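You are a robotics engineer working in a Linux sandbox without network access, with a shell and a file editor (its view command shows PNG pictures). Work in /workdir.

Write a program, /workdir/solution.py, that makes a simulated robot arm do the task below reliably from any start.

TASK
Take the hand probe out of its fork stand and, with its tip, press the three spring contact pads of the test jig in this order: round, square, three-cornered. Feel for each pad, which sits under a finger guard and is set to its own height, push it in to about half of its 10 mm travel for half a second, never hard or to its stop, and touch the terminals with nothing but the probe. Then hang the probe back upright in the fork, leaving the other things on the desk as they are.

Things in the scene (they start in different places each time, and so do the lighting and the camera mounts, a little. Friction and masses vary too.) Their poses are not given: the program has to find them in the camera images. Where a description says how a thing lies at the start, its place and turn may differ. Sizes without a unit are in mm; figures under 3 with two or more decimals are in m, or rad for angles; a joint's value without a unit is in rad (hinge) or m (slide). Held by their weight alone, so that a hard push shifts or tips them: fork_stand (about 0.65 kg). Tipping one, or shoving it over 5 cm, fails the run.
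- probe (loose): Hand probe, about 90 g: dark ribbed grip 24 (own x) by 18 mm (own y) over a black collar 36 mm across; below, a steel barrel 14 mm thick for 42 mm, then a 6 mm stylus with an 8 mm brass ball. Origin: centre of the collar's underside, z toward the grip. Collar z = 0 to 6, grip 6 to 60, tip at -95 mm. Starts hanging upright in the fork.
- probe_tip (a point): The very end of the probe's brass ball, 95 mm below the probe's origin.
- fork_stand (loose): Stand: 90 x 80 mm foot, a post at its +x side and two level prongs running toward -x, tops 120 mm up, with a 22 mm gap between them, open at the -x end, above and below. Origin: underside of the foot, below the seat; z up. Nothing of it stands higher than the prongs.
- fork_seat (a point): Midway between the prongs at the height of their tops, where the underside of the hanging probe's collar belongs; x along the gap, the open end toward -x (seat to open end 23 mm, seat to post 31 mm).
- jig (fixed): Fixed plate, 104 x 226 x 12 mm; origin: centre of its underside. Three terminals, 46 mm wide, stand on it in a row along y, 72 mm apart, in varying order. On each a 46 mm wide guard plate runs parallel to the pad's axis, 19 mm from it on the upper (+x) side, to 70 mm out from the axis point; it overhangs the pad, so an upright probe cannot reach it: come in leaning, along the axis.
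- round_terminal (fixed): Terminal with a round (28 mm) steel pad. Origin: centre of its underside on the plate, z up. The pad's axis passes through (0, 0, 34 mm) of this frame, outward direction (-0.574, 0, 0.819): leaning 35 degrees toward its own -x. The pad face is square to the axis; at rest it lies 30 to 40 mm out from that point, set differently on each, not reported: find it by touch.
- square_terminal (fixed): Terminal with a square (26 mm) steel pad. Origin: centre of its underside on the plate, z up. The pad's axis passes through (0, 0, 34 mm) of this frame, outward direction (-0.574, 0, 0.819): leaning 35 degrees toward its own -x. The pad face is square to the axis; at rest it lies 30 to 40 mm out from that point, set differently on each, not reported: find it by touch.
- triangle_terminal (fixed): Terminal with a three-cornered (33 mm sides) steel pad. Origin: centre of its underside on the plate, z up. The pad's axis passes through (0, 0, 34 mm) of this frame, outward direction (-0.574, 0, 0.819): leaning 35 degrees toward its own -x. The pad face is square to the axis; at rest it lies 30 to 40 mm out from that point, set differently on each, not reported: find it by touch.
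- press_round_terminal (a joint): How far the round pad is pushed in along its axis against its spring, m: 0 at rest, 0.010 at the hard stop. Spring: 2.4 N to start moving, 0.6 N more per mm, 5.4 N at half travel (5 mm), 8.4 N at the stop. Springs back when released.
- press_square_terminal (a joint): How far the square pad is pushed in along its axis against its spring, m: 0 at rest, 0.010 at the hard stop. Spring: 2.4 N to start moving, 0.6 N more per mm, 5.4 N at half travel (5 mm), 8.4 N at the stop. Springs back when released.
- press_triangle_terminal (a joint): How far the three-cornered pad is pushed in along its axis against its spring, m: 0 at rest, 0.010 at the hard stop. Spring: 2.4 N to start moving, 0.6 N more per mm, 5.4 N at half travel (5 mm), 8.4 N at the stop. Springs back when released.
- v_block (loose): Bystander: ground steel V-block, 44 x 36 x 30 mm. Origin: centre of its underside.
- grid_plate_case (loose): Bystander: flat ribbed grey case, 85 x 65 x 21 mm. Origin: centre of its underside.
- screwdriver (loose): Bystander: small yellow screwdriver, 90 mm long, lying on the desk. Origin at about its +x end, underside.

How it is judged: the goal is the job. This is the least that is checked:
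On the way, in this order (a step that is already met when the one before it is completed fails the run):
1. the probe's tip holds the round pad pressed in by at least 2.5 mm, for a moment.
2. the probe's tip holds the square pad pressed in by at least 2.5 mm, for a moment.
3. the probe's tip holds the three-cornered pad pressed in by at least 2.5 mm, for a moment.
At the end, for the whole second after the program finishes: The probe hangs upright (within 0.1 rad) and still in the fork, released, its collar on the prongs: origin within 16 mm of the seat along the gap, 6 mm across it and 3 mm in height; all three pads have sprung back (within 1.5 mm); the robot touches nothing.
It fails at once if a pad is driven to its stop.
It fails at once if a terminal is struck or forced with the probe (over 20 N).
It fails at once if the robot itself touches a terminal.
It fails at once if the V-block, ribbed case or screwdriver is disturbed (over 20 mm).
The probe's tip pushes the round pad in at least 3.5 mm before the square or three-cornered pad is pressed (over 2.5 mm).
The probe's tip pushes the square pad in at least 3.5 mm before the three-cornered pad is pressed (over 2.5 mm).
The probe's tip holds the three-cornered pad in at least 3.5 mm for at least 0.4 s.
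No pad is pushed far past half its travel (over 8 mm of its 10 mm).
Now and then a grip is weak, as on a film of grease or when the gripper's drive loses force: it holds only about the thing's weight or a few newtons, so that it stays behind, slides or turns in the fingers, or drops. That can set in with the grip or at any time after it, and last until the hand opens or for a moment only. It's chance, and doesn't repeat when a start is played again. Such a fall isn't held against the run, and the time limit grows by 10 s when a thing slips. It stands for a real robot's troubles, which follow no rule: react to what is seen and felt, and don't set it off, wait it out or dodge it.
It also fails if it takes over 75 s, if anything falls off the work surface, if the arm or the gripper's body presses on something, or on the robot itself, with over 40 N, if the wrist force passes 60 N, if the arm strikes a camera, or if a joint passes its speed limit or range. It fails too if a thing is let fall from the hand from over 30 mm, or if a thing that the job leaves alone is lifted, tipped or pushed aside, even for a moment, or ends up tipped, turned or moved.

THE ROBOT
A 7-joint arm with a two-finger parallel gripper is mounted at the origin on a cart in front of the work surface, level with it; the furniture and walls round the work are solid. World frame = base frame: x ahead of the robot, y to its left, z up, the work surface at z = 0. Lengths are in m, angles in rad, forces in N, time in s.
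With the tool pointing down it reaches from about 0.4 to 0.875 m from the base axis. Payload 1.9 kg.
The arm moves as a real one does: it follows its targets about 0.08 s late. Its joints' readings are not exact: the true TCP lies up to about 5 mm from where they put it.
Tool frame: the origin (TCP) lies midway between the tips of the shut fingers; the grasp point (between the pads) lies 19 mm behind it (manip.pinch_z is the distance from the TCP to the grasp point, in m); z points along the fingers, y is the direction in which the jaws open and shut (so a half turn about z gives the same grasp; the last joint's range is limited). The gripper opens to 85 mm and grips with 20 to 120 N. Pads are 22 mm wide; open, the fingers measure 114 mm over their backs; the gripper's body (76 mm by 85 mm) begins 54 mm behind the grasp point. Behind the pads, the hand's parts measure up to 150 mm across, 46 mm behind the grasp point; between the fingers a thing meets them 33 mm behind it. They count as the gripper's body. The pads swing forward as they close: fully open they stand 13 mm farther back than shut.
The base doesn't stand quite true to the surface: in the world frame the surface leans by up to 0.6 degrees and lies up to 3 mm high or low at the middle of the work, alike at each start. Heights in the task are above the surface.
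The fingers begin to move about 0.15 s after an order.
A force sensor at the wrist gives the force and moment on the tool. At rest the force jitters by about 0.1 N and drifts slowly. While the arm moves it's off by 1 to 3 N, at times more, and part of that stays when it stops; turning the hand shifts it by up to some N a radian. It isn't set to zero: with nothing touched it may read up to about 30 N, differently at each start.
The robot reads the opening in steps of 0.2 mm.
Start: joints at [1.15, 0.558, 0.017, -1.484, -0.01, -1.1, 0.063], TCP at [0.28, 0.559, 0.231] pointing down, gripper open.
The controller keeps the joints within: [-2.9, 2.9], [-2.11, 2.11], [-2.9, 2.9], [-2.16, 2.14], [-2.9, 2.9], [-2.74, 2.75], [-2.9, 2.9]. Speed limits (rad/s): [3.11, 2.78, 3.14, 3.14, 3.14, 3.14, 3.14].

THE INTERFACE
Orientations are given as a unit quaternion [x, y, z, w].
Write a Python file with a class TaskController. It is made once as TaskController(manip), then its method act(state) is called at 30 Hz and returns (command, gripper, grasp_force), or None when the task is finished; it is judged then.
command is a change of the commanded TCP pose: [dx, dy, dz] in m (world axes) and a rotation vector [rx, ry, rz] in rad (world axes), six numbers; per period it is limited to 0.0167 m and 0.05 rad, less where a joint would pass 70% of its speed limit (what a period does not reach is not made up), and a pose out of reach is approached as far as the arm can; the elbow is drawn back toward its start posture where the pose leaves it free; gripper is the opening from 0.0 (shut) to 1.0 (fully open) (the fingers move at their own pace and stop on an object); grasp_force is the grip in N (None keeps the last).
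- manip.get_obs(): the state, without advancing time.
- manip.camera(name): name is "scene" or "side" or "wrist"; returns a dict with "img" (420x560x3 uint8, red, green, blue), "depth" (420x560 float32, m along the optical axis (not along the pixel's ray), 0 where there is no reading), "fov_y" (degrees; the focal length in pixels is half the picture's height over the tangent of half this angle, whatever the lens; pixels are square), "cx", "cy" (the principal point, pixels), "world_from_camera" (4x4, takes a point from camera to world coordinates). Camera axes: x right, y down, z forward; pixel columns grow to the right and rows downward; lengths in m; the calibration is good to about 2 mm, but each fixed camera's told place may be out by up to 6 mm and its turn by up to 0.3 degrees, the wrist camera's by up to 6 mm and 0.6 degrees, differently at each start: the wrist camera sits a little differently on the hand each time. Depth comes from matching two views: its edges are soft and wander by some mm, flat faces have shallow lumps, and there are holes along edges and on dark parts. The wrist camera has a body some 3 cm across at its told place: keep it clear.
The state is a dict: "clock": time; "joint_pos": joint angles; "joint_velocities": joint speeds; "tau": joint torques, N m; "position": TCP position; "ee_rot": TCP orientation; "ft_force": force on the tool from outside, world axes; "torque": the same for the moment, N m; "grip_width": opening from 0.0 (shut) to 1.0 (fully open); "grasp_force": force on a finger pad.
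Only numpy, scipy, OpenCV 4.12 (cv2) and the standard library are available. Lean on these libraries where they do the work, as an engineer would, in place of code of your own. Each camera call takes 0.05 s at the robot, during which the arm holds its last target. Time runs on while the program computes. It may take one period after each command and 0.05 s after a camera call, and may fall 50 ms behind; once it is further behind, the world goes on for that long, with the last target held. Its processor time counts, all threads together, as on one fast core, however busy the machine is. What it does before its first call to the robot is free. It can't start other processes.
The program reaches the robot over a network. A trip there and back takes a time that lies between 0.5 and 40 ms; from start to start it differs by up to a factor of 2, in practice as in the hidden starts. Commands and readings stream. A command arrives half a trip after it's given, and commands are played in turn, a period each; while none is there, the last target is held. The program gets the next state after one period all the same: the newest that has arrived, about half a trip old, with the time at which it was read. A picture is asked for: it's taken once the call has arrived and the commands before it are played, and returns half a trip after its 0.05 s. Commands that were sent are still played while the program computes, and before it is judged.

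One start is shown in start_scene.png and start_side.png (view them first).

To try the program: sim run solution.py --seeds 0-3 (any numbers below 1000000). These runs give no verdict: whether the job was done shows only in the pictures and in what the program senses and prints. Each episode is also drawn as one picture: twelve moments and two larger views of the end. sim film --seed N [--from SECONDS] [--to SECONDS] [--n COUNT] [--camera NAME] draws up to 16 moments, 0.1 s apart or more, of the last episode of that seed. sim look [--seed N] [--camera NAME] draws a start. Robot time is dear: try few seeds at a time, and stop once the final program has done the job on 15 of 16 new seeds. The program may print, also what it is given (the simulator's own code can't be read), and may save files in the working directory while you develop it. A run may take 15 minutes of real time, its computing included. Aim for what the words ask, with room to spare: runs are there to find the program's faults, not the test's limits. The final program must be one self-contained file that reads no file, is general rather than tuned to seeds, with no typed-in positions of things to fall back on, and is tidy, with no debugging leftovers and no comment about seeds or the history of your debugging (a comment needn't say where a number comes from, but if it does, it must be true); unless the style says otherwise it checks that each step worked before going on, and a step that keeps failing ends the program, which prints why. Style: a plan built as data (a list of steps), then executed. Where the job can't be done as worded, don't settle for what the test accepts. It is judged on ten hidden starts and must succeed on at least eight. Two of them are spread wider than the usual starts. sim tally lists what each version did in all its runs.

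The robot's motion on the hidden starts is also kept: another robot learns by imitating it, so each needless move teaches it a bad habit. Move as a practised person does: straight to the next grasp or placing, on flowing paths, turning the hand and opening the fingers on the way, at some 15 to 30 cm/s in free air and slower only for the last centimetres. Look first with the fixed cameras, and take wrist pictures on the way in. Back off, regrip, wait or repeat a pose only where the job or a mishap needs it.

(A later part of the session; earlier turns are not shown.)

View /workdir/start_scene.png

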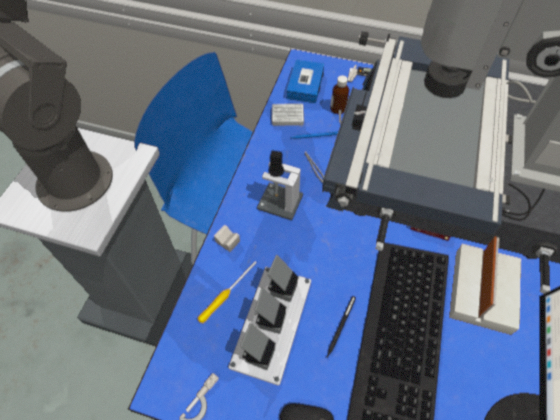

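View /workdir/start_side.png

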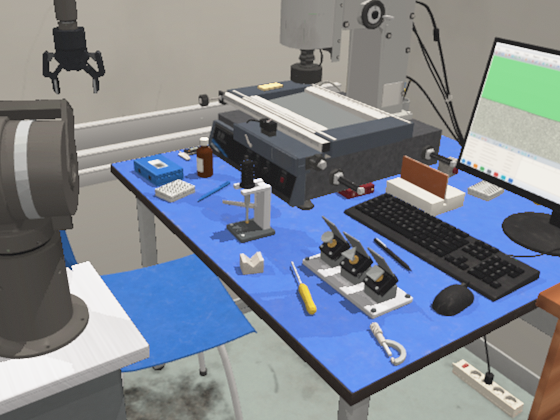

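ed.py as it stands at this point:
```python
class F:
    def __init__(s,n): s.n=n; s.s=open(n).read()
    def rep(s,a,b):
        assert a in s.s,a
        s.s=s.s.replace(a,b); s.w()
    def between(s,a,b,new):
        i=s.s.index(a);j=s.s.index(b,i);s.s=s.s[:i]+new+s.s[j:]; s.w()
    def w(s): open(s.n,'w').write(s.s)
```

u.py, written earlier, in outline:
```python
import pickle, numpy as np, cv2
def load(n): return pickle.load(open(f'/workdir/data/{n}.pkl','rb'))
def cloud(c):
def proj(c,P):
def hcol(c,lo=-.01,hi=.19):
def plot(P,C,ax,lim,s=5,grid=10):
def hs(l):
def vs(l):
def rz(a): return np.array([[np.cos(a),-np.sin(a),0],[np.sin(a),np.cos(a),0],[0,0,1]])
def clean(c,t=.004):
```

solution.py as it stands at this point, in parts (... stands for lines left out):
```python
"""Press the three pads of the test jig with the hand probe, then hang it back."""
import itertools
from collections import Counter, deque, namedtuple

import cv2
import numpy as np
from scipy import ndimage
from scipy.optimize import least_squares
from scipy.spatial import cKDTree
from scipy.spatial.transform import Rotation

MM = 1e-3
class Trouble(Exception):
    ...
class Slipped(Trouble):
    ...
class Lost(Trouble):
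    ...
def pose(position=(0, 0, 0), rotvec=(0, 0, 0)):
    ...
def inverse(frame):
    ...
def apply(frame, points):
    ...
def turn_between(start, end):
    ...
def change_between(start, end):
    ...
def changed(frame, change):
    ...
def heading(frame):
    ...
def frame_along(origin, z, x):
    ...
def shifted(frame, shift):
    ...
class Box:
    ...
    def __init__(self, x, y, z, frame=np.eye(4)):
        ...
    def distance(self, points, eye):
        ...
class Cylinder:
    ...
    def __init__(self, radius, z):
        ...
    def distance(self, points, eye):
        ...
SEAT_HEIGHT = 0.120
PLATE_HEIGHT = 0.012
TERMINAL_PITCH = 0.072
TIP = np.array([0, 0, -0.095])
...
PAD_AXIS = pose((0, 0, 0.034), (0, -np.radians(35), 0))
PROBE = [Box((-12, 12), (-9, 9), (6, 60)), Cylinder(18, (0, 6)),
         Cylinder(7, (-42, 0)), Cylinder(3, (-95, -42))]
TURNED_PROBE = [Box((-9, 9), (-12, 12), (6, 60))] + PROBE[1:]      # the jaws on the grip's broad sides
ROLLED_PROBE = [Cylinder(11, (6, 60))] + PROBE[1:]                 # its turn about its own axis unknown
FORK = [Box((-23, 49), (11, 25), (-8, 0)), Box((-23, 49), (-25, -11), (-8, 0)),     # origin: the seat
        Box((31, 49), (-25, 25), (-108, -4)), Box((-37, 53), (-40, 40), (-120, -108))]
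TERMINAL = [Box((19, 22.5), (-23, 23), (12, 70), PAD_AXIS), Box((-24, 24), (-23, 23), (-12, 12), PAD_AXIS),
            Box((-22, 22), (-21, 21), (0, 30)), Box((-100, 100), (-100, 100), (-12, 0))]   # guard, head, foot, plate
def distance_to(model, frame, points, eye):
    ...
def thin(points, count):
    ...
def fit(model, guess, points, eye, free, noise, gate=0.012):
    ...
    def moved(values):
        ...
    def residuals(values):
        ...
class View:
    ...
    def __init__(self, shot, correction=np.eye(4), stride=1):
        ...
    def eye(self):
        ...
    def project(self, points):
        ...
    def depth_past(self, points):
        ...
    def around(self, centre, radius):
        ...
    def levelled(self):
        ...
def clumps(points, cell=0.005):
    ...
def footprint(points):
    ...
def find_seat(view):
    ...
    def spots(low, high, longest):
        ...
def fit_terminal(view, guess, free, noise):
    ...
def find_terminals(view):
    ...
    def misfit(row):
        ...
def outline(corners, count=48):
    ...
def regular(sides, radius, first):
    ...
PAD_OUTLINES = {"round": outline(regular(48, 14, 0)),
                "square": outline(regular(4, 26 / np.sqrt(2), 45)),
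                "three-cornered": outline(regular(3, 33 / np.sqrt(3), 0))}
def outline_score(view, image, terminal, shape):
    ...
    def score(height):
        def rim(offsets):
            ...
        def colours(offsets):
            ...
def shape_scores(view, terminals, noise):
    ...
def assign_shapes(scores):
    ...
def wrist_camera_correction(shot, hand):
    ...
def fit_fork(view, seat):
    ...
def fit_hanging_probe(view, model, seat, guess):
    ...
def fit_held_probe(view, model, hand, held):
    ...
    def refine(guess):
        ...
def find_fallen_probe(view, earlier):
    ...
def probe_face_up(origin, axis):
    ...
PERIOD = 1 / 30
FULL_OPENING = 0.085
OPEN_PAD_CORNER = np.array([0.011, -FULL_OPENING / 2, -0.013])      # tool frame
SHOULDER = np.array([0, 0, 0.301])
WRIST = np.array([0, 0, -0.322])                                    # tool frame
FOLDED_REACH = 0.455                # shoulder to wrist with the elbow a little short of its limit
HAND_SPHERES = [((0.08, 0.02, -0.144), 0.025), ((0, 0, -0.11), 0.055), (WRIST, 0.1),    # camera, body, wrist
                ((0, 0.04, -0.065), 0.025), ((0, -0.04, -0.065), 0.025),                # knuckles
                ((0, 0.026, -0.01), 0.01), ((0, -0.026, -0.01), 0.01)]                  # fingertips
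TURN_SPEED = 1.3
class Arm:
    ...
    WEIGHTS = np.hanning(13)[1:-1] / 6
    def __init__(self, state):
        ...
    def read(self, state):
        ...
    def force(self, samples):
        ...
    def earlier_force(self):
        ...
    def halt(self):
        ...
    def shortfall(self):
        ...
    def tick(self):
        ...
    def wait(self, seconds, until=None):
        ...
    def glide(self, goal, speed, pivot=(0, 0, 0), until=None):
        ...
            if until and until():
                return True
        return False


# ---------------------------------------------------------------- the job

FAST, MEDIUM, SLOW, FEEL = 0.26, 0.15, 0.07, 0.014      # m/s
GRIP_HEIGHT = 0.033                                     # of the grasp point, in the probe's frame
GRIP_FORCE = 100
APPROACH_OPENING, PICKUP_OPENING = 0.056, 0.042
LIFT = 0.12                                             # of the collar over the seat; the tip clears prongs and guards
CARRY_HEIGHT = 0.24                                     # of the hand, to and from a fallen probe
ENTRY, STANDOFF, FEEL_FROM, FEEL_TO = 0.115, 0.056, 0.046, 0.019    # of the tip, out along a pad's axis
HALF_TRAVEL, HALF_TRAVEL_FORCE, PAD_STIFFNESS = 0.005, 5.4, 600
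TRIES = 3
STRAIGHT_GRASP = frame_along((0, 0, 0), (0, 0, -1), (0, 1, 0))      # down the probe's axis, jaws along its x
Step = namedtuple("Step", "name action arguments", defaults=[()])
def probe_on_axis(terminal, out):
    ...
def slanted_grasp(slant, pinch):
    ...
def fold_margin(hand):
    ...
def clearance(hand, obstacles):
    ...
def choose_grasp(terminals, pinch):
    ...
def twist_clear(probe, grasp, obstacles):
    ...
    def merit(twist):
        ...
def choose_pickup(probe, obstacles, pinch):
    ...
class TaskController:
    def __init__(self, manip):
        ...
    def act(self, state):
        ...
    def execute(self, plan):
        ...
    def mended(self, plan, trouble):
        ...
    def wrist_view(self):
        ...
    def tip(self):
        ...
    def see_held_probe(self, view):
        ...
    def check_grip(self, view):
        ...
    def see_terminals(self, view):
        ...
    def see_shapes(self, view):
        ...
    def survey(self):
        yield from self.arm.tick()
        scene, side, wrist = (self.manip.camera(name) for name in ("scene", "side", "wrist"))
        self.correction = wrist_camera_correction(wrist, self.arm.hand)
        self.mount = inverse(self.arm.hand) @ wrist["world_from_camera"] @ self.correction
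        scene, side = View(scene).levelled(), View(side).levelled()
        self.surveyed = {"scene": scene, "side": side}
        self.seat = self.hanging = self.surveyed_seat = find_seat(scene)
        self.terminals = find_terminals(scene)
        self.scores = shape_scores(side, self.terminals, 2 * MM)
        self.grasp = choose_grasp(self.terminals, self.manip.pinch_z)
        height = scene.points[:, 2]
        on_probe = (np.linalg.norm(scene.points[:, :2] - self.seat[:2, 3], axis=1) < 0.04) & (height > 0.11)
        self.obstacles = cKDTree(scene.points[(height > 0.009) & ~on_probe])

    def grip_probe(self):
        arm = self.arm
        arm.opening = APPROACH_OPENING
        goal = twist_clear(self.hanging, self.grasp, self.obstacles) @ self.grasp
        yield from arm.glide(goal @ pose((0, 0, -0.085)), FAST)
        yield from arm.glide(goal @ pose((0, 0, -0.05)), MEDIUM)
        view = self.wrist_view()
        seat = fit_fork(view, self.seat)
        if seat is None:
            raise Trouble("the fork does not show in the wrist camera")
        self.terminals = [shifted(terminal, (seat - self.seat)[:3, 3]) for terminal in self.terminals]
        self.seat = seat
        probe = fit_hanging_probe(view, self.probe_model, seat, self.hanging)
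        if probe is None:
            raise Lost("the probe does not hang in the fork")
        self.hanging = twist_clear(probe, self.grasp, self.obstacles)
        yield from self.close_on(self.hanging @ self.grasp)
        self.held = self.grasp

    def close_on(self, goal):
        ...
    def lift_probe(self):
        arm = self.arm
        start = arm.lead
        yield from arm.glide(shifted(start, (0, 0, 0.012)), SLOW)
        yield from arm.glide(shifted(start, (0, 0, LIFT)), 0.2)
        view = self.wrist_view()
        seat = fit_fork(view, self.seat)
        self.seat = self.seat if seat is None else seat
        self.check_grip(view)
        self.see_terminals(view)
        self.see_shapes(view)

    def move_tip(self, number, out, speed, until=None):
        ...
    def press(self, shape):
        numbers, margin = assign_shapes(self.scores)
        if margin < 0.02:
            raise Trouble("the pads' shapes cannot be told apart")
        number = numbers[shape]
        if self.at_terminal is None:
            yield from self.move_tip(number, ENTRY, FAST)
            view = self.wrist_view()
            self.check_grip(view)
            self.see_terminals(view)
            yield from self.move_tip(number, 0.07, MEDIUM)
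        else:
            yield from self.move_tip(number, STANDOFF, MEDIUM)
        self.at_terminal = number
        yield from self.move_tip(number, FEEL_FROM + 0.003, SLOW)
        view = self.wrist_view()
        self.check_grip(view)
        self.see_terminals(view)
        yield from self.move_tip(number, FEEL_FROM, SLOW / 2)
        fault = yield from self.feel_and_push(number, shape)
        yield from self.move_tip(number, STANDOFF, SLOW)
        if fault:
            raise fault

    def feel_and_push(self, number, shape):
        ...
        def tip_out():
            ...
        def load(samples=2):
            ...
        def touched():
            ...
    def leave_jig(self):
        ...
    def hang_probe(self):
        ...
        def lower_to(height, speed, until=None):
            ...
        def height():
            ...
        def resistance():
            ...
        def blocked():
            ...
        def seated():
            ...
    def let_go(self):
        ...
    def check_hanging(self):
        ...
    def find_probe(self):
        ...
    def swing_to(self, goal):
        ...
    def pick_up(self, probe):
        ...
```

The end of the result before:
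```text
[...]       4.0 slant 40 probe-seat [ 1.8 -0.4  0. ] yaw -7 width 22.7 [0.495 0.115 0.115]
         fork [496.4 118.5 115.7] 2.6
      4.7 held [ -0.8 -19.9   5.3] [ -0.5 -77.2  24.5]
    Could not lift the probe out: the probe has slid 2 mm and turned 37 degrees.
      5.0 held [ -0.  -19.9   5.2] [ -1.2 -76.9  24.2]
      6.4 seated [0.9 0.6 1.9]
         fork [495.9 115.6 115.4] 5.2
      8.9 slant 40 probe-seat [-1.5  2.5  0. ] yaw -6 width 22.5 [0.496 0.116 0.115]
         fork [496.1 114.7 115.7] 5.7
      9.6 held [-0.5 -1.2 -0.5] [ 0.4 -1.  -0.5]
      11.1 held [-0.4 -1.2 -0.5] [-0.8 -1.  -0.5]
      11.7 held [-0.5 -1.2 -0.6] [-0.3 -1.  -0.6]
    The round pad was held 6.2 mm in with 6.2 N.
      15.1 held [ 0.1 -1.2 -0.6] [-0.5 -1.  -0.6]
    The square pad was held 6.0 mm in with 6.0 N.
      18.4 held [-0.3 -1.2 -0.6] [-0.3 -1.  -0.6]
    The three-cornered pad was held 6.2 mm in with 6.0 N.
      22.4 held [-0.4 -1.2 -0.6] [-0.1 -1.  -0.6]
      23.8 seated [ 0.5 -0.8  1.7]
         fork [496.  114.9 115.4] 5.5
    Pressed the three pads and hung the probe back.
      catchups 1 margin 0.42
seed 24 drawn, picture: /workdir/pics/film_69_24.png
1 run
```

```bash
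cd /workdir; python3 - <<'E'
from ed import F
f=F('p2.py')
f.rep('''        seat = fit_fork(view, self.seat)
        self.seat = self.seat if seat is None else seat
        self.check_grip(view)
''','''        self.check_grip(view)
        seat = fit_fork(view, self.seat)
        self.seat = self.seat if seat is None else seat
''')
f.rep("0.07, 0.014 ","0.07, 0.012 ")
f.rep('''        scene, side, wrist = (self''','''        scene, side, wrist = (self''')
f=F('p1.py')
f.rep('''"""Press the three pads of the test jig with the hand probe, then hang it back."""''','''"""Press the three pads of the test jig with the hand probe, then hang it back.

The fixed cameras find the stand and the jig and tell the pads apart; the wrist camera refines
their poses on the way in and watches how the probe sits in the fingers. The probe is gripped at
a slant, because a hand in line with a pad's axis would have to fold the elbow past its limit.
"""''')
E
cat p1.py p2.py > solution.py; sed -n '/close views/,/^    def act/p' solution.py; sim run solution.py --seeds 500-515 > final.txt; grep -v drawn final.txt | grep -v "printed:" | cut -c1-150
```

```text
# ---------------------------------------------------------------- close views

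def wrist_camera_correction(shot, hand):
    """The wrist camera's mounting error, from where it sees the pads of the fully open fingers."""
    view = View(shot)
    points = apply(inverse(hand), view.around(hand[:3, 3], 0.08))
    points = points[(points[:, 2] > -0.042) & (points[:, 2] < 0) & (np.abs(points[:, 0]) < 0.025)]
    if len(points) < 200:
        raise Trouble("the wrist camera does not see the fingers")
    x, y, z = points.T
    flank = np.median(x[x > np.percentile(x, 95) - 1.5 * MM])
    face = np.median(y[(y < 0) & (x < flank - 8 * MM)])
    end = np.percentile(z[np.abs(y - face) < 1.5 * MM], 99.5)
    error = np.array([flank, face, end]) - OPEN_PAD_CORNER
    return pose(-view.frame[:3, :3].T @ hand[:3, :3] @ error)


def fit_fork(view, seat):
    """The seat's pose from a wrist view, or None if the fork does not show."""
    seat, count = fit(FORK, seat, view.around(seat[:3, 3], 0.14), view.eye, [0, 1, 2, 5], MM, 0.02)
    return seat if count > 400 else None


def fit_hanging_probe(view, model, seat, guess):
    """The pose of the probe hanging upright in the fork, or None if it does not."""
    points = view.around(seat[:3, 3], 0.1)
    points = points[distance_to(FORK, seat, points, view.eye) > 2 * MM]
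    guess = pose(seat[:3, 3], (0, 0, heading(guess)))
    probe, count = fit(model, guess, points, view.eye, [0, 1, 5], MM, 0.018)
    free = fit(model, probe, points, view.eye, [0, 1, 2, 3, 4], MM, 0.008)[0]
    along, across, up = np.abs(apply(inverse(seat), free[:3, 3]))
    hangs = count > 250 and along < 0.016 and across < 0.006 and up < 0.003 and free[2, 2] > np.cos(0.08)
    return probe if hangs else None


def fit_held_probe(view, model, hand, held):
    """The hand's pose in the frame of the probe it holds, or None if no probe shows between the jaws."""
    points = apply(inverse(hand), view.around(hand[:3, 3], 0.16))
    points = points[(np.abs(points[:, 1]) < np.where(points[:, 2] > 0.004, 0.02, 0.009)) & (points[:, 2] > -0.06)]
    eye = apply(inverse(hand), view.eye)

    def refine(guess):
        probe = fit(model, guess, points, eye, [0, 1, 2, 3, 4, 5], MM, 0.008)[0]
        return probe, [(distance_to([part], probe, points, eye) < 2 * MM).sum() for part in model]

    probe, counts = refine(inverse(held))
    _, on_collar, on_barrel, on_stylus = counts
    if min(on_collar, on_barrel) < 120 or on_stylus < 20:
        sample = thin(points, 250)
        guesses = [inverse(shifted(slanted_grasp(slant, 0.019), (0, 0, slide)))
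                   for slant in np.radians(np.arange(-20, 101, 5)) for slide in np.arange(-0.01, 0.04, 0.008)]
        guesses.sort(key=lambda g: distance_to(model, g, sample, eye).clip(0, 0.008).sum())
        probe, counts = max([(probe, counts), *map(refine, guesses[:2])], key=lambda result: sum(result[1]))
    if sum(counts) < 400:
        return None
    return inverse(frame_along(probe[:3, 3], probe[:3, 2], (0, 1, 0)))


def find_fallen_probe(view, earlier):
    """The probe's pose among what is new in a levelled view since an earlier one, and the points that bear it out."""
    low = view.points[(view.points[:, 2] > 0.004) & (view.points[:, 2] < 0.07)]
    new = low[earlier.depth_past(low) > 0.006]
    found = [(None, 0)]
    for clump in clumps(new, 0.012):
        if not 0.04 < footprint(clump)[1] < 0.18:
            continue
        centre = clump.mean(axis=0)
        axis = np.linalg.svd(clump - centre, full_matrices=False)[2][0]
        guesses = [probe_face_up(centre, way * axis) @ pose((0, -0.008, slide))
                   for way in (1, -1) for slide in np.arange(-0.04, 0.03, 0.005)]
        guesses.sort(key=lambda g: distance_to(ROLLED_PROBE, g, clump, view.eye).clip(0, 0.008).sum())
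        found += [fit(ROLLED_PROBE, guess, clump, view.eye, [0, 1, 2, 3, 4], 1.5 * MM) for guess in guesses[:4]]
    return max(found, key=lambda result: result[1])


def probe_face_up(origin, axis):
    """The frame of a lying probe, rolled so that its x axis is level and its +y side up."""
    return frame_along(origin, axis, np.cross((0, 0, 1), axis))


# ---------------------------------------------------------------- the arm

PERIOD = 1 / 30
FULL_OPENING = 0.085
OPEN_PAD_CORNER = np.array([0.011, -FULL_OPENING / 2, -0.013])      # tool frame
SHOULDER = np.array([0, 0, 0.301])
WRIST = np.array([0, 0, -0.322])                                    # tool frame
FOLDED_REACH = 0.455                # shoulder to wrist with the elbow a little short of its limit
HAND_SPHERES = [((0.08, 0.02, -0.144), 0.025), ((0, 0, -0.11), 0.055), (WRIST, 0.1),    # camera, body, wrist
                ((0, 0.04, -0.065), 0.025), ((0, -0.04, -0.065), 0.025),                # knuckles
                ((0, 0.026, -0.01), 0.01), ((0, -0.026, -0.01), 0.01)]                  # fingertips
TURN_SPEED = 1.3


class Arm:
    """Moves a lead pose along straight lines; the commands follow its running mean, so corners flow."""

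    WEIGHTS = np.hanning(13)[1:-1] / 6

    def __init__(self, state):
        self.forces, self.squeezes = deque(maxlen=12), deque(maxlen=12)
        self.read(state)
        self.target = self.expected = self.hand
        self.opening, self.grip_force = FULL_OPENING, None
        self.holding = False
        self.halt()

    def read(self, state):
        self.hand = pose(state["position"], Rotation.from_quat(state["ee_rot"]).as_rotvec())
        self.width = state["grip_width"] * FULL_OPENING
        self.squeezes.append(state["grasp_force"])
        self.forces.append(np.array(state["ft_force"]))

    def force(self, samples):
        return np.mean(list(self.forces)[-samples:], axis=0)

    def earlier_force(self):
        return np.median(list(self.forces)[-10:-3], axis=0)

    def halt(self):
        self.lead = self.target
        self.trail = deque([self.target] * len(self.WEIGHTS), maxlen=len(self.WEIGHTS))

    def shortfall(self):
        """Motion that the arm has left out, beyond its usual lag and the millimetres that friction costs."""
        lag = change_between(self.expected, self.target)
        self.expected = changed(self.expected, 0.22 * lag)
        error = change_between(self.hand, self.expected).reshape(2, 3)
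        usual = (0.007, 0.025) + 0.6 * np.linalg.norm(lag.reshape(2, 3), axis=1)
        return (error * (np.linalg.norm(error, axis=1) > usual)[:, None]).ravel()

    def tick(self):
        catch_up = 0.08 * self.shortfall()
        self.trail.append(self.lead)
        trail, before = np.array(self.trail), self.target
        self.target = pose(self.WEIGHTS @ trail[:, :3, 3],
                           Rotation.from_matrix(trail[:, :3, :3]).mean(self.WEIGHTS).as_rotvec())
        yield change_between(before, self.target) + catch_up, self.opening / FULL_OPENING, self.grip_force
        if self.holding and self.width < 0.008:
            raise Lost("the probe has left the hand")

    def wait(self, seconds, until=None):
        for _ in range(round(seconds / PERIOD)):
            yield from self.tick()
            if until and until():
                return True
        return False

    def glide(self, goal, speed, pivot=(0, 0, 0), until=None):
        """Lead the hand to a pose, the tool point pivot going straight; True if until() cut it short."""
        start = self.lead
        origin, end, turn = apply(start, pivot), apply(goal, pivot), turn_between(start, goal)
        length = max(np.linalg.norm(end - origin), np.linalg.norm(goal[:3, 3] - start[:3, 3]))
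        seconds = max(length / speed, np.linalg.norm(turn) / TURN_SPEED)
        for share in np.linspace(0, 1, max(round(seconds / PERIOD), 1) + 1)[1:]:
            self.lead = pose(rotvec=turn * share) @ start
            self.lead[:3, 3] += origin + (end - origin) * share - apply(self.lead, pivot)
            yield from self.tick()
            if until and until():
                return True
        return False


# ---------------------------------------------------------------- the job

FAST, MEDIUM, SLOW, FEEL = 0.26, 0.15, 0.07, 0.012      # m/s
GRIP_HEIGHT = 0.033                                     # of the grasp point, in the probe's frame
GRIP_FORCE = 100
APPROACH_OPENING, PICKUP_OPENING = 0.056, 0.042
LIFT = 0.12                                             # of the collar over the seat; the tip clears prongs and guards
CARRY_HEIGHT = 0.24                                     # of the hand, to and from a fallen probe
ENTRY, STANDOFF, FEEL_FROM, FEEL_TO = 0.115, 0.056, 0.046, 0.019    # of the tip, out along a pad's axis
HALF_TRAVEL, HALF_TRAVEL_FORCE, PAD_STIFFNESS = 0.005, 5.4, 600
TRIES = 3
STRAIGHT_GRASP = frame_along((0, 0, 0), (0, 0, -1), (0, 1, 0))      # down the probe's axis, jaws along its x

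Step = namedtuple("Step", "name action arguments", defaults=[()])


def probe_on_axis(terminal, out):
    """The probe's pose with its tip on a pad's axis, its +y side toward the guard."""
    return terminal @ PAD_AXIS @ pose((0, 0, out - TIP[2]), (0, 0, -np.pi / 2))


def slanted_grasp(slant, pinch):
    """The hand's pose in the probe's frame: leaning over toward +y, the camera underneath."""
    return pose((0, 0, GRIP_HEIGHT), (-slant, 0, 0)) @ STRAIGHT_GRASP @ pose((0, 0, pinch))


def fold_margin(hand):
    """How far the wrist stays outside the reach of the folded elbow."""
    return np.linalg.norm(apply(hand, WRIST) - SHOULDER) - FOLDED_REACH


def clearance(hand, obstacles):
    """The hand's least distance from the obstacles on its way in to a pose; 12 mm counts as plenty."""
    centres, radii = zip(*HAND_SPHERES)
    swept = [apply(hand @ pose((0, 0, -back)), centres) for back in (0, 0.02, 0.04, 0.08)]
    distances = obstacles.query(swept, distance_upper_bound=0.12)[0]
    return min((distances - radii).min(), 0.012)


def choose_grasp(terminals, pinch):
    """The least slant with which the elbow can fold far enough for all pads."""
    for slant in np.radians(np.arange(35, 56, 2.5)):
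        grasp = slanted_grasp(slant, pinch)
        hands = [probe_on_axis(t, out) @ grasp for t in terminals for out in (FEEL_TO, STANDOFF, ENTRY)]
        if min(map(fold_margin, hands)) > 0:
            break
    return grasp


def twist_clear(probe, grasp, obstacles):
    """The hanging probe's frame, turned about its axis no more than the furniture and the elbow call for."""
    def merit(twist):
        hand = probe @ pose(rotvec=(0, 0, twist)) @ grasp
        return clearance(hand, obstacles) + min(fold_margin(hand), 0) - 0.005 * abs(twist)

    return probe @ pose(rotvec=(0, 0, max(np.radians(np.arange(-40, 41, 5)), key=merit)))


def choose_pickup(probe, obstacles, pinch):
    """A grasp on the fallen probe that is within reach and keeps the fingers off the desk and its things."""
    options = []
    for slant in np.radians(np.arange(45, 96, 5)):
        grasp = shifted(slanted_grasp(slant, pinch), (0, 0.0135, 0))    # the fingertips end above the grip's underside
        if fold_margin(probe @ grasp) > 0:
            options.append((clearance(probe @ grasp, obstacles) - 0.003 * abs(slant - 1.1), grasp))
    merit, grasp = max(options, key=lambda option: option[0], default=(-np.inf, None))
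    if merit < -0.005:
        raise Trouble("the probe lies where the hand cannot get at it")
    return grasp


class TaskController:
    def __init__(self, manip):
        self.manip = manip
        self.arm = None
        self.correction = self.mount = None     # the wrist camera: its mounting error and its pose on the hand
        self.surveyed = self.obstacles = None   # the fixed cameras' first views; what stands on the desk
        self.seat = self.surveyed_seat = None
        self.hanging = None                     # the probe's pose in the fork, turned as the hand takes it
        self.terminals = self.scores = None     # the terminals' poses; how well each pad matches each shape
        self.grasp = self.held = None           # the hand's pose in the probe's frame: as planned, as last seen
        self.probe_model = PROBE
        self.at_terminal = None                 # the terminal under whose guard the tip is
        self.take = [Step("grip the probe", self.grip_probe), Step("lift the probe out", self.lift_probe)]
        self.put_back = [Step("hang the probe", self.hang_probe), Step("let go of the probe", self.let_go)]
        self.check = Step("see the probe hanging", self.check_hanging)
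        presses = [Step(f"press the {shape} pad", self.press, (shape,))
                   for shape in ("round", "square", "three-cornered")]
        self.run = self.execute([Step("survey the desk", self.survey),
                                 *self.take, *presses, *self.put_back, self.check])

    def act(self, state):
seed 500: ran (21.67 s, 0.2 s of it while the program computed)
  peaks (forces smoothed over 0.04 s; joint_speed as a share of its limit): {'wrist_N': 7.12, 'joint_speed': 0.17}
    The round pad was held 4.9 mm in with 5.4 N.
    The square pad was held 5.8 mm in with 5.4 N.
    The three-cornered pad was held 4.6 mm in with 5.0 N.
    Pressed the three pads and hung the probe back.
seed 501: ran (21.39 s, 0.28 s of it while the program computed)
  peaks (forces smoothed over 0.04 s; joint_speed as a share of its limit): {'wrist_N': 7.89, 'joint_speed': 0.26}
    The round pad was held 5.5 mm in with 5.7 N.
    The square pad was held 4.6 mm in with 5.1 N.
    The three-cornered pad was held 4.7 mm in with 5.1 N.
    Pressed the three pads and hung the probe back.
seed 502: ran (20.86 s, 0.16 s of it while the program computed)
  peaks (forces smoothed over 0.04 s; joint_speed as a share of its limit): {'wrist_N': 8.25, 'joint_speed': 0.22}
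    The round pad was held 5.3 mm in with 6.0 N.
    The square pad was held 5.9 mm in with 5.7 N.
    The three-cornered pad was held 5.3 mm in with 5.5 N.
    Pressed the three pads and hung the probe back.
seed 503: ran (21.19 s, 0.33 s of it while the program computed)
  peaks (forces smoothed over 0.04 s; joint_speed as a share of its limit): {'wrist_N': 7.46, 'joint_speed': 0.19}
    The round pad was held 5.2 mm in with 5.9 N.
    The square pad was held 5.1 mm in with 5.1 N.
    The three-cornered pad was held 4.5 mm in with 5.2 N.
    Pressed the three pads and hung the probe back.
seed 504: ran (21.52 s, 0.22 s of it while the program computed)
  peaks (forces smoothed over 0.04 s; joint_speed as a share of its limit): {'wrist_N': 5.15, 'joint_speed': 0.25}
    The round pad was held 5.1 mm in with 5.6 N.
    The square pad was held 5.5 mm in with 5.5 N.
    The three-cornered pad was held 4.9 mm in with 5.1 N.
    Pressed the three pads and hung the probe back.
seed 505: ran (22.32 s, 0.21 s of it while the program computed)
  peaks (forces smoothed over 0.04 s; joint_speed as a share of its limit): {'wrist_N': 7.88, 'joint_speed': 0.29}
    The round pad was held 5.5 mm in with 5.5 N.
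    The square pad was held 5.0 mm in with 5.2 N.
    The three-cornered pad was held 4.3 mm in with 4.9 N.
    Pressed the three pads and hung the probe back.
seed 506: ran (20.72 s, 0.21 s of it while the program computed)
  peaks (forces smoothed over 0.04 s; joint_speed as a share of its limit): {'wrist_N': 9.52, 'joint_speed': 0.24}
    The round pad was held 5.7 mm in with 6.0 N.
    The square pad was held 4.6 mm in with 5.4 N.
    The three-cornered pad was held 4.7 mm in with 5.3 N.
    Pressed the three pads and hung the probe back.
seed 507: ran (22.98 s, 0.17 s of it while the program computed)
  peaks (forces smoothed over 0.04 s; joint_speed as a share of its limit): {'wrist_N': 5.8, 'joint_speed': 0.24}
    The round pad was held 5.2 mm in with 5.5 N.
    The square pad was held 4.3 mm in with 4.9 N.
    The three-cornered pad was held 5.3 mm in with 5.1 N.
    Pressed the three pads and hung the probe back.
seed 508: ran (21.87 s, 0.17 s of it while the program computed)
  peaks (forces smoothed over 0.04 s; joint_speed as a share of its limit): {'wrist_N': 5.09, 'joint_speed': 0.26}
    The round pad was held 5.4 mm in with 5.6 N.
    The square pad was held 5.0 mm in with 5.0 N.
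    The three-cornered pad was held 4.5 mm in with 5.1 N.
    Pressed the three pads and hung the probe back.
seed 509: ran (22.34 s, 0.21 s of it while the program computed)
  peaks (forces smoothed over 0.04 s; joint_speed as a share of its limit): {'wrist_N': 5.7, 'joint_speed': 0.24}
    The round pad was held 5.3 mm in with 5.6 N.
    The square pad was held 4.6 mm in with 5.1 N.
    The three-cornered pad was held 4.6 mm in with 5.0 N.
    Pressed the three pads and hung the probe back.
seed 510: ran (21.52 s, 0.33 s of it while the program computed)
  peaks (forces smoothed over 0.04 s; joint_speed as a share of its limit): {'wrist_N': 5.93, 'joint_speed': 0.26}
    The round pad was held 5.4 mm in with 5.7 N.
    The square pad was held 4.8 mm in with 4.9 N.
    The three-cornered pad was held 4.5 mm in with 5.0 N.
    Pressed the three pads and hung the probe back.
seed 511: ran (21.19 s, 0.24 s of it while the program computed)
  peaks (forces smoothed over 0.04 s; joint_speed as a share of its limit): {'wrist_N': 9.81, 'joint_speed': 0.2}
    The round pad was held 5.2 mm in with 5.9 N.
    The square pad was held 4.4 mm in with 4.8 N.
    The three-cornered pad was held 4.6 mm in with 5.0 N.
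    Pressed the three pads and hung the probe back.
seed 512: ran (21.44 s, 0.18 s of it while the program computed)
  peaks (forces smoothed over 0.04 s; joint_speed as a share of its limit): {'wrist_N': 5.17, 'joint_speed': 0.26}
    The round pad was held 5.5 mm in with 5.4 N.
    The square pad was held 5.4 mm in with 5.8 N.
    The three-cornered pad was held 5.6 mm in with 5.5 N.
    Pressed the three pads and hung the probe back.
seed 513: ran (22.37 s, 0.28 s of it while the program computed)
  peaks (forces smoothed over 0.04 s; joint_speed as a share of its limit): {'wrist_N': 7.86, 'joint_speed': 0.26}
    The round pad was held 5.7 mm in with 6.0 N.
    The square pad was held 4.4 mm in with 5.0 N.
    The three-cornered pad was held 4.7 mm in with 5.0 N.
    Pressed the three pads and hung the probe back.
seed 514: ran (21.27 s, 0.41 s of it while the program computed)
  peaks (forces smoothed over 0.04 s; joint_speed as a share of its limit): {'wrist_N': 7.86, 'joint_speed': 0.21}
    The round pad was held 5.6 mm in with 6.1 N.
    The square pad was held 4.7 mm in with 5.0 N.
    The three-cornered pad was held 4.9 mm in with 5.1 N.
    Pressed the three pads and hung the probe back.
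seed 515: ran (22.18 s, 0.23 s of it while the program computed)
  peaks (forces smoothed over 0.04 s; joint_speed as a share of its limit): {'wrist_N': 6.53, 'joint_speed': 0.19}
    The round pad was held 4.8 mm in with 5.7 N.
    The square pad was held 5.3 mm in with 5.5 N.
    The three-cornered pad was held 4.4 mm in with 5.0 N.
    Pressed the three pads and hung the probe back.
16 run
```

```bash
cd /workdir; for s in $(seq 500 515); do sim film --seed $s --from 8.0 --to 15.4 --n 3 --camera side; done | tail -2; python3 - <<'E'
from u import *
import glob,os
r=[];e=[]
for s in range(500,516):
    im=cv2.imread(max(glob.glob(f'pics/part_*_{s}.png'),key=os.path.getmtime))
    if s==500: print(im.shape)
    w=600 if im.shape[0]>=450 else 400;h=w*3//4;n=im.shape[1]//w
    t=[im[i//n*h:(i//n+1)*h,i%n*w:(i%n+1)*w] for i in range(3)]
    t=[cv2.resize(cv2.resize(x,(600,450))[205:325,280:430],None,fx=2.3,fy=2.3,interpolation=cv2.INTER_CUBIC) for x in t]
    x=np.hstack(t);cv2.putText(x,str(s),(4,20),0,.7,(0,255,255),2);r.append(x)
    f=cv2.imread(max(glob.glob(f'pics/film_*_{s}.png'),key=os.path.getmtime));e.append(cv2.resize(f[675:,:],(600,225),interpolation=cv2.INTER_AREA))
cv2.imwrite('a.png',vs([hs(r[i:i+2]) for i in range(0,8,2)]));cv2.imwrite('b.png',vs([hs(r[i:i+2]) for i in range(8,16,2)]))
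cv2.imwrite('c.png',vs([hs(e[i:i+3]) for i in range(0,16,3)]))
E
sim tally
```

View /workdir/a.png

View /workdir/b.png

View /workdir/c.png

```text
picture: /workdir/pics/part_15_514.png
picture: /workdir/pics/part_16_515.png
(900, 1200, 3)
versions 1-3: 31 runs
version 4, dev.py: 1 runs, on seeds 0; peak wrist force 7 N, highest fall 0 mm, largest shift of a thing to be left alone 0 mm
version 5, dev.py: 4 runs, on seeds 0-3; peak wrist force 35 N, highest fall 0 mm, largest shift of a thing to be left alone 0 mm
version 6, dev.py: 5 runs, on seeds 7-10,23; peak wrist force 11 N, highest fall 0 mm, largest shift of a thing to be left alone 0 mm
version 7, dev.py: 12 runs, on seeds 100-111; peak wrist force 8 N, highest fall 0 mm, largest shift of a thing to be left alone 0 mm
version 8, dev.py: 4 runs, on seeds 101-104; peak wrist force 60 N, highest fall 681 mm, largest shift of a thing to be left alone 0 mm
version 9, dev.py: 4 runs, on seeds 16-17,20-21; peak wrist force 62 N, highest fall 763 mm, largest shift of a thing to be left alone 820 mm
version 10, dev.py: 2 runs, on seeds 20-21; peak wrist force 64 N, highest fall 101 mm, largest shift of a thing to be left alone 4 mm
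version 11, dev.py: 2 runs, on seeds 28-29; peak wrist force 8 N, highest fall 610 mm, largest shift of a thing to be left alone 1 mm
version 12, dev.py: 1 runs, on seeds 15; peak wrist force 8 N, highest fall 3 mm, largest shift of a thing to be left alone 0 mm
version 13, dev.py: 2 runs, on seeds 26-27; peak wrist force 7 N, highest fall 531 mm, largest shift of a thing to be left alone 52 mm
version 14, dev.py: 1 runs, on seeds 24; peak wrist force 12 N, highest fall 0 mm, largest shift of a thing to be left alone 0 mm
version 15, solution.py as it stands: 16 runs, on seeds 500-515; peak wrist force 10 N, highest fall 0 mm, largest shift of a thing to be left alone 0 mm
```

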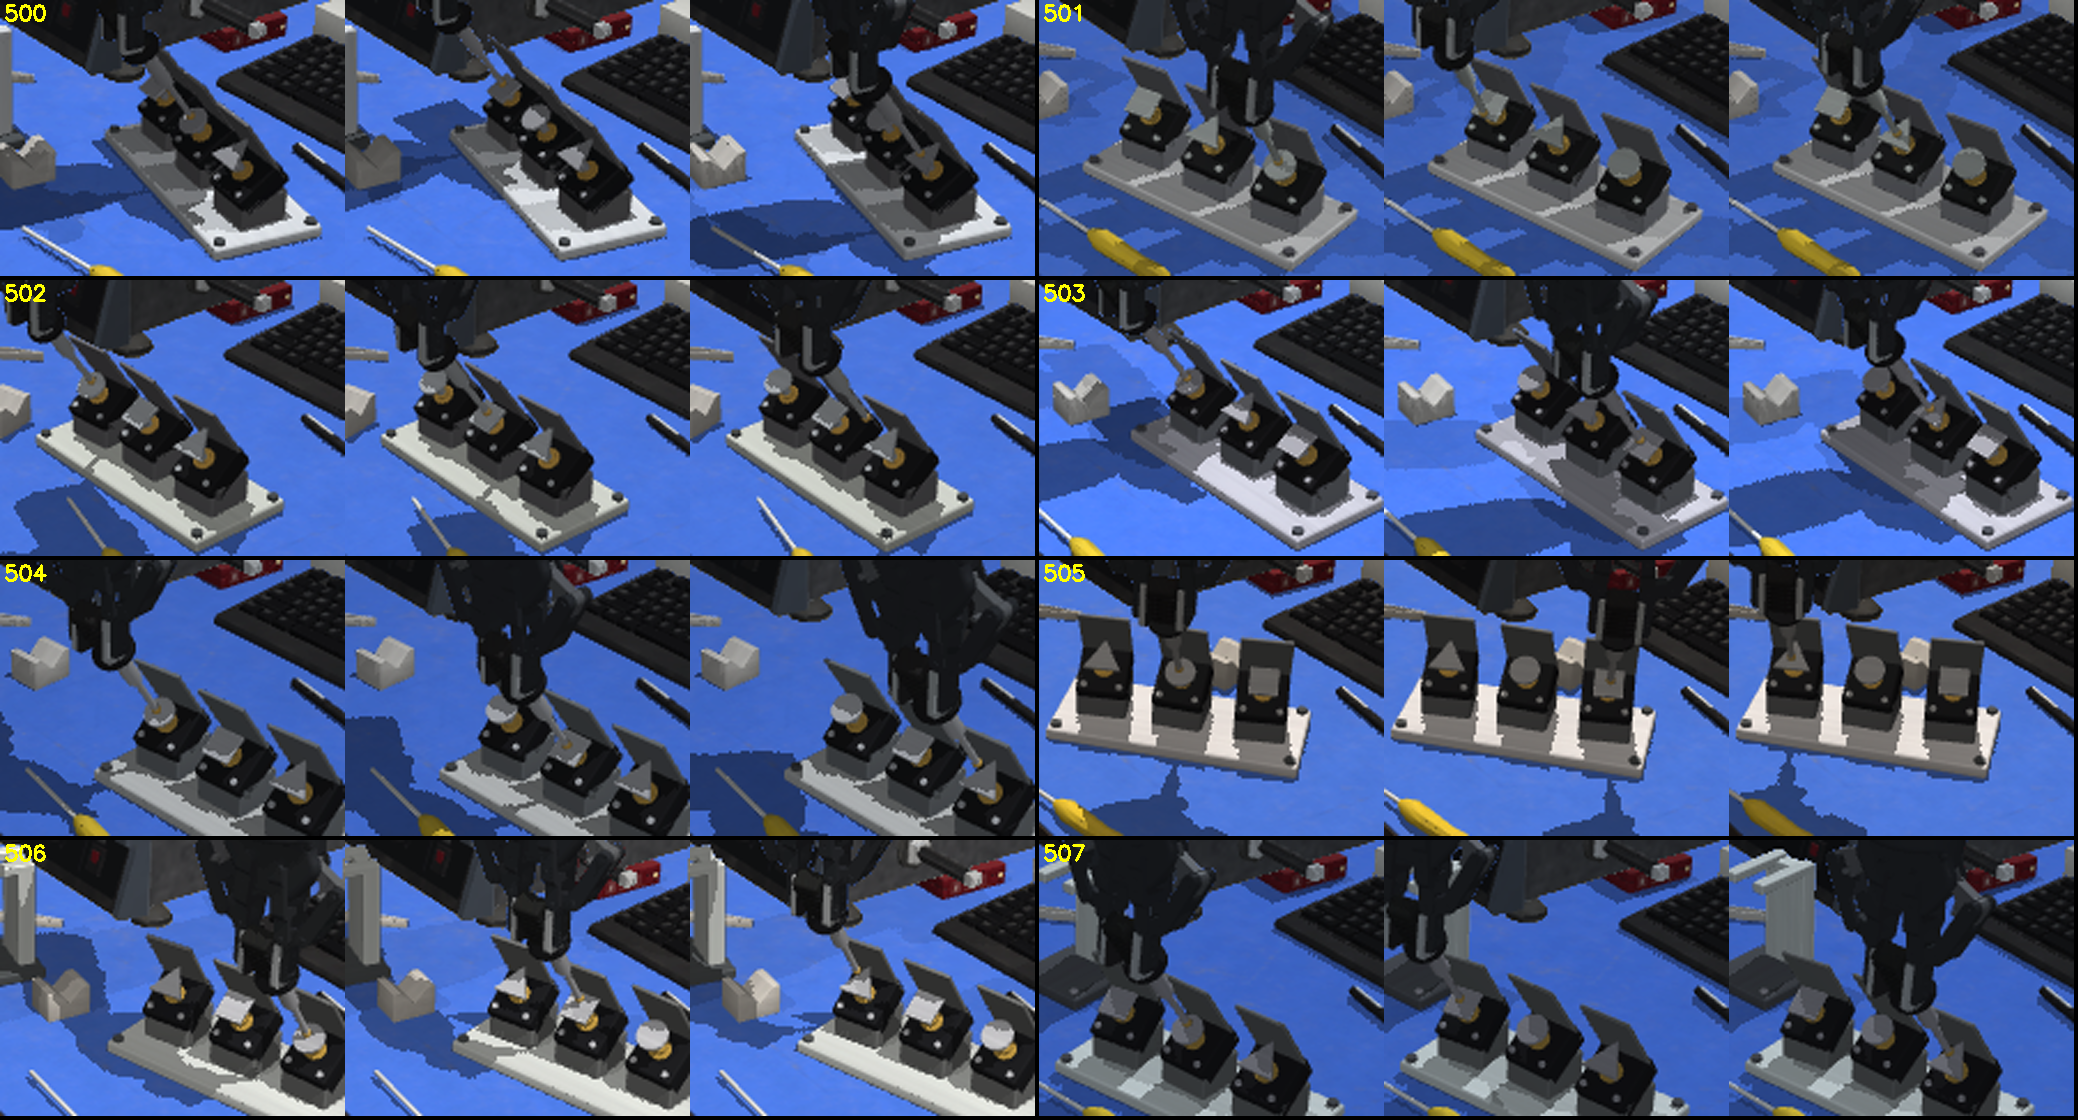

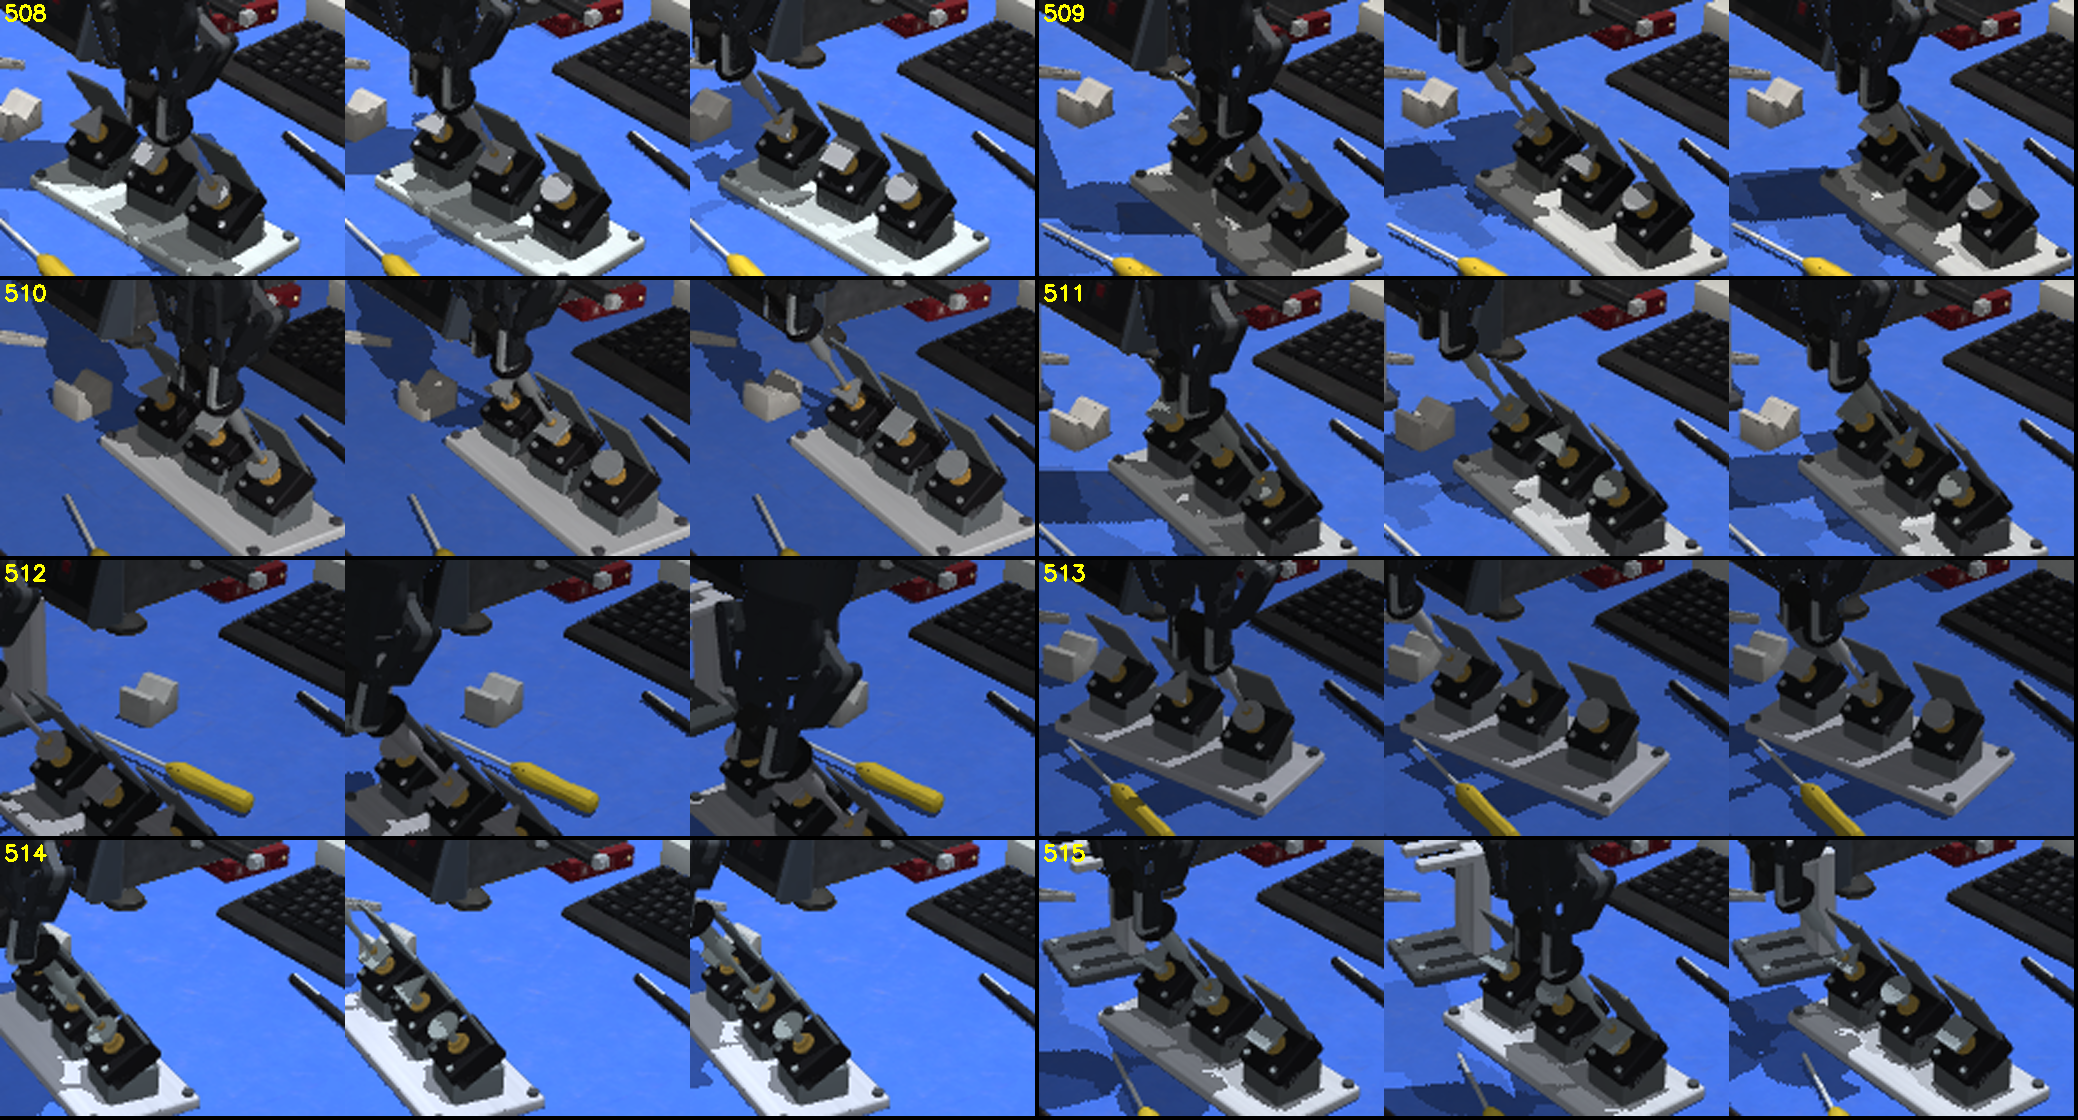

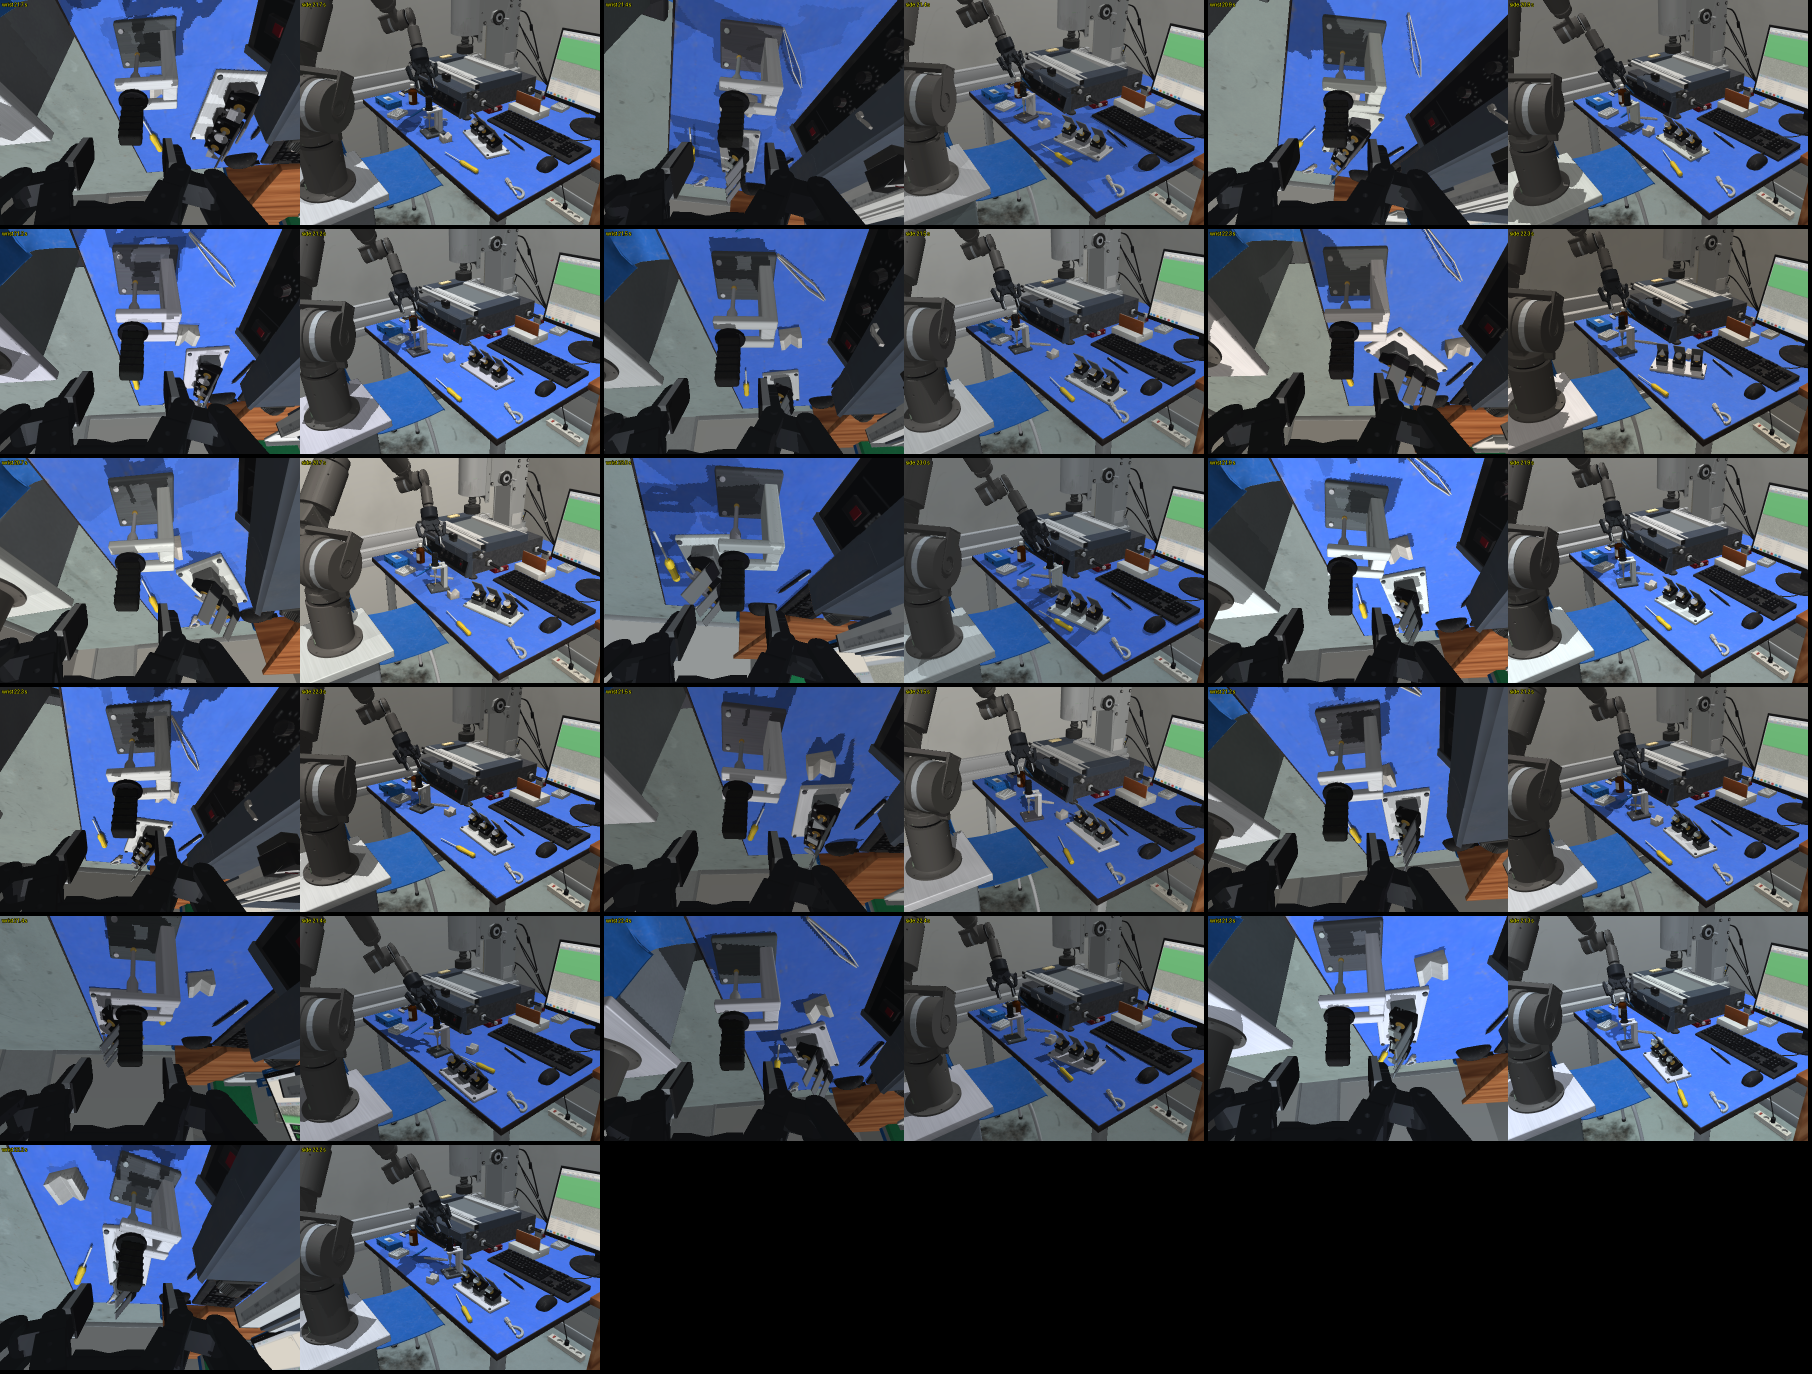

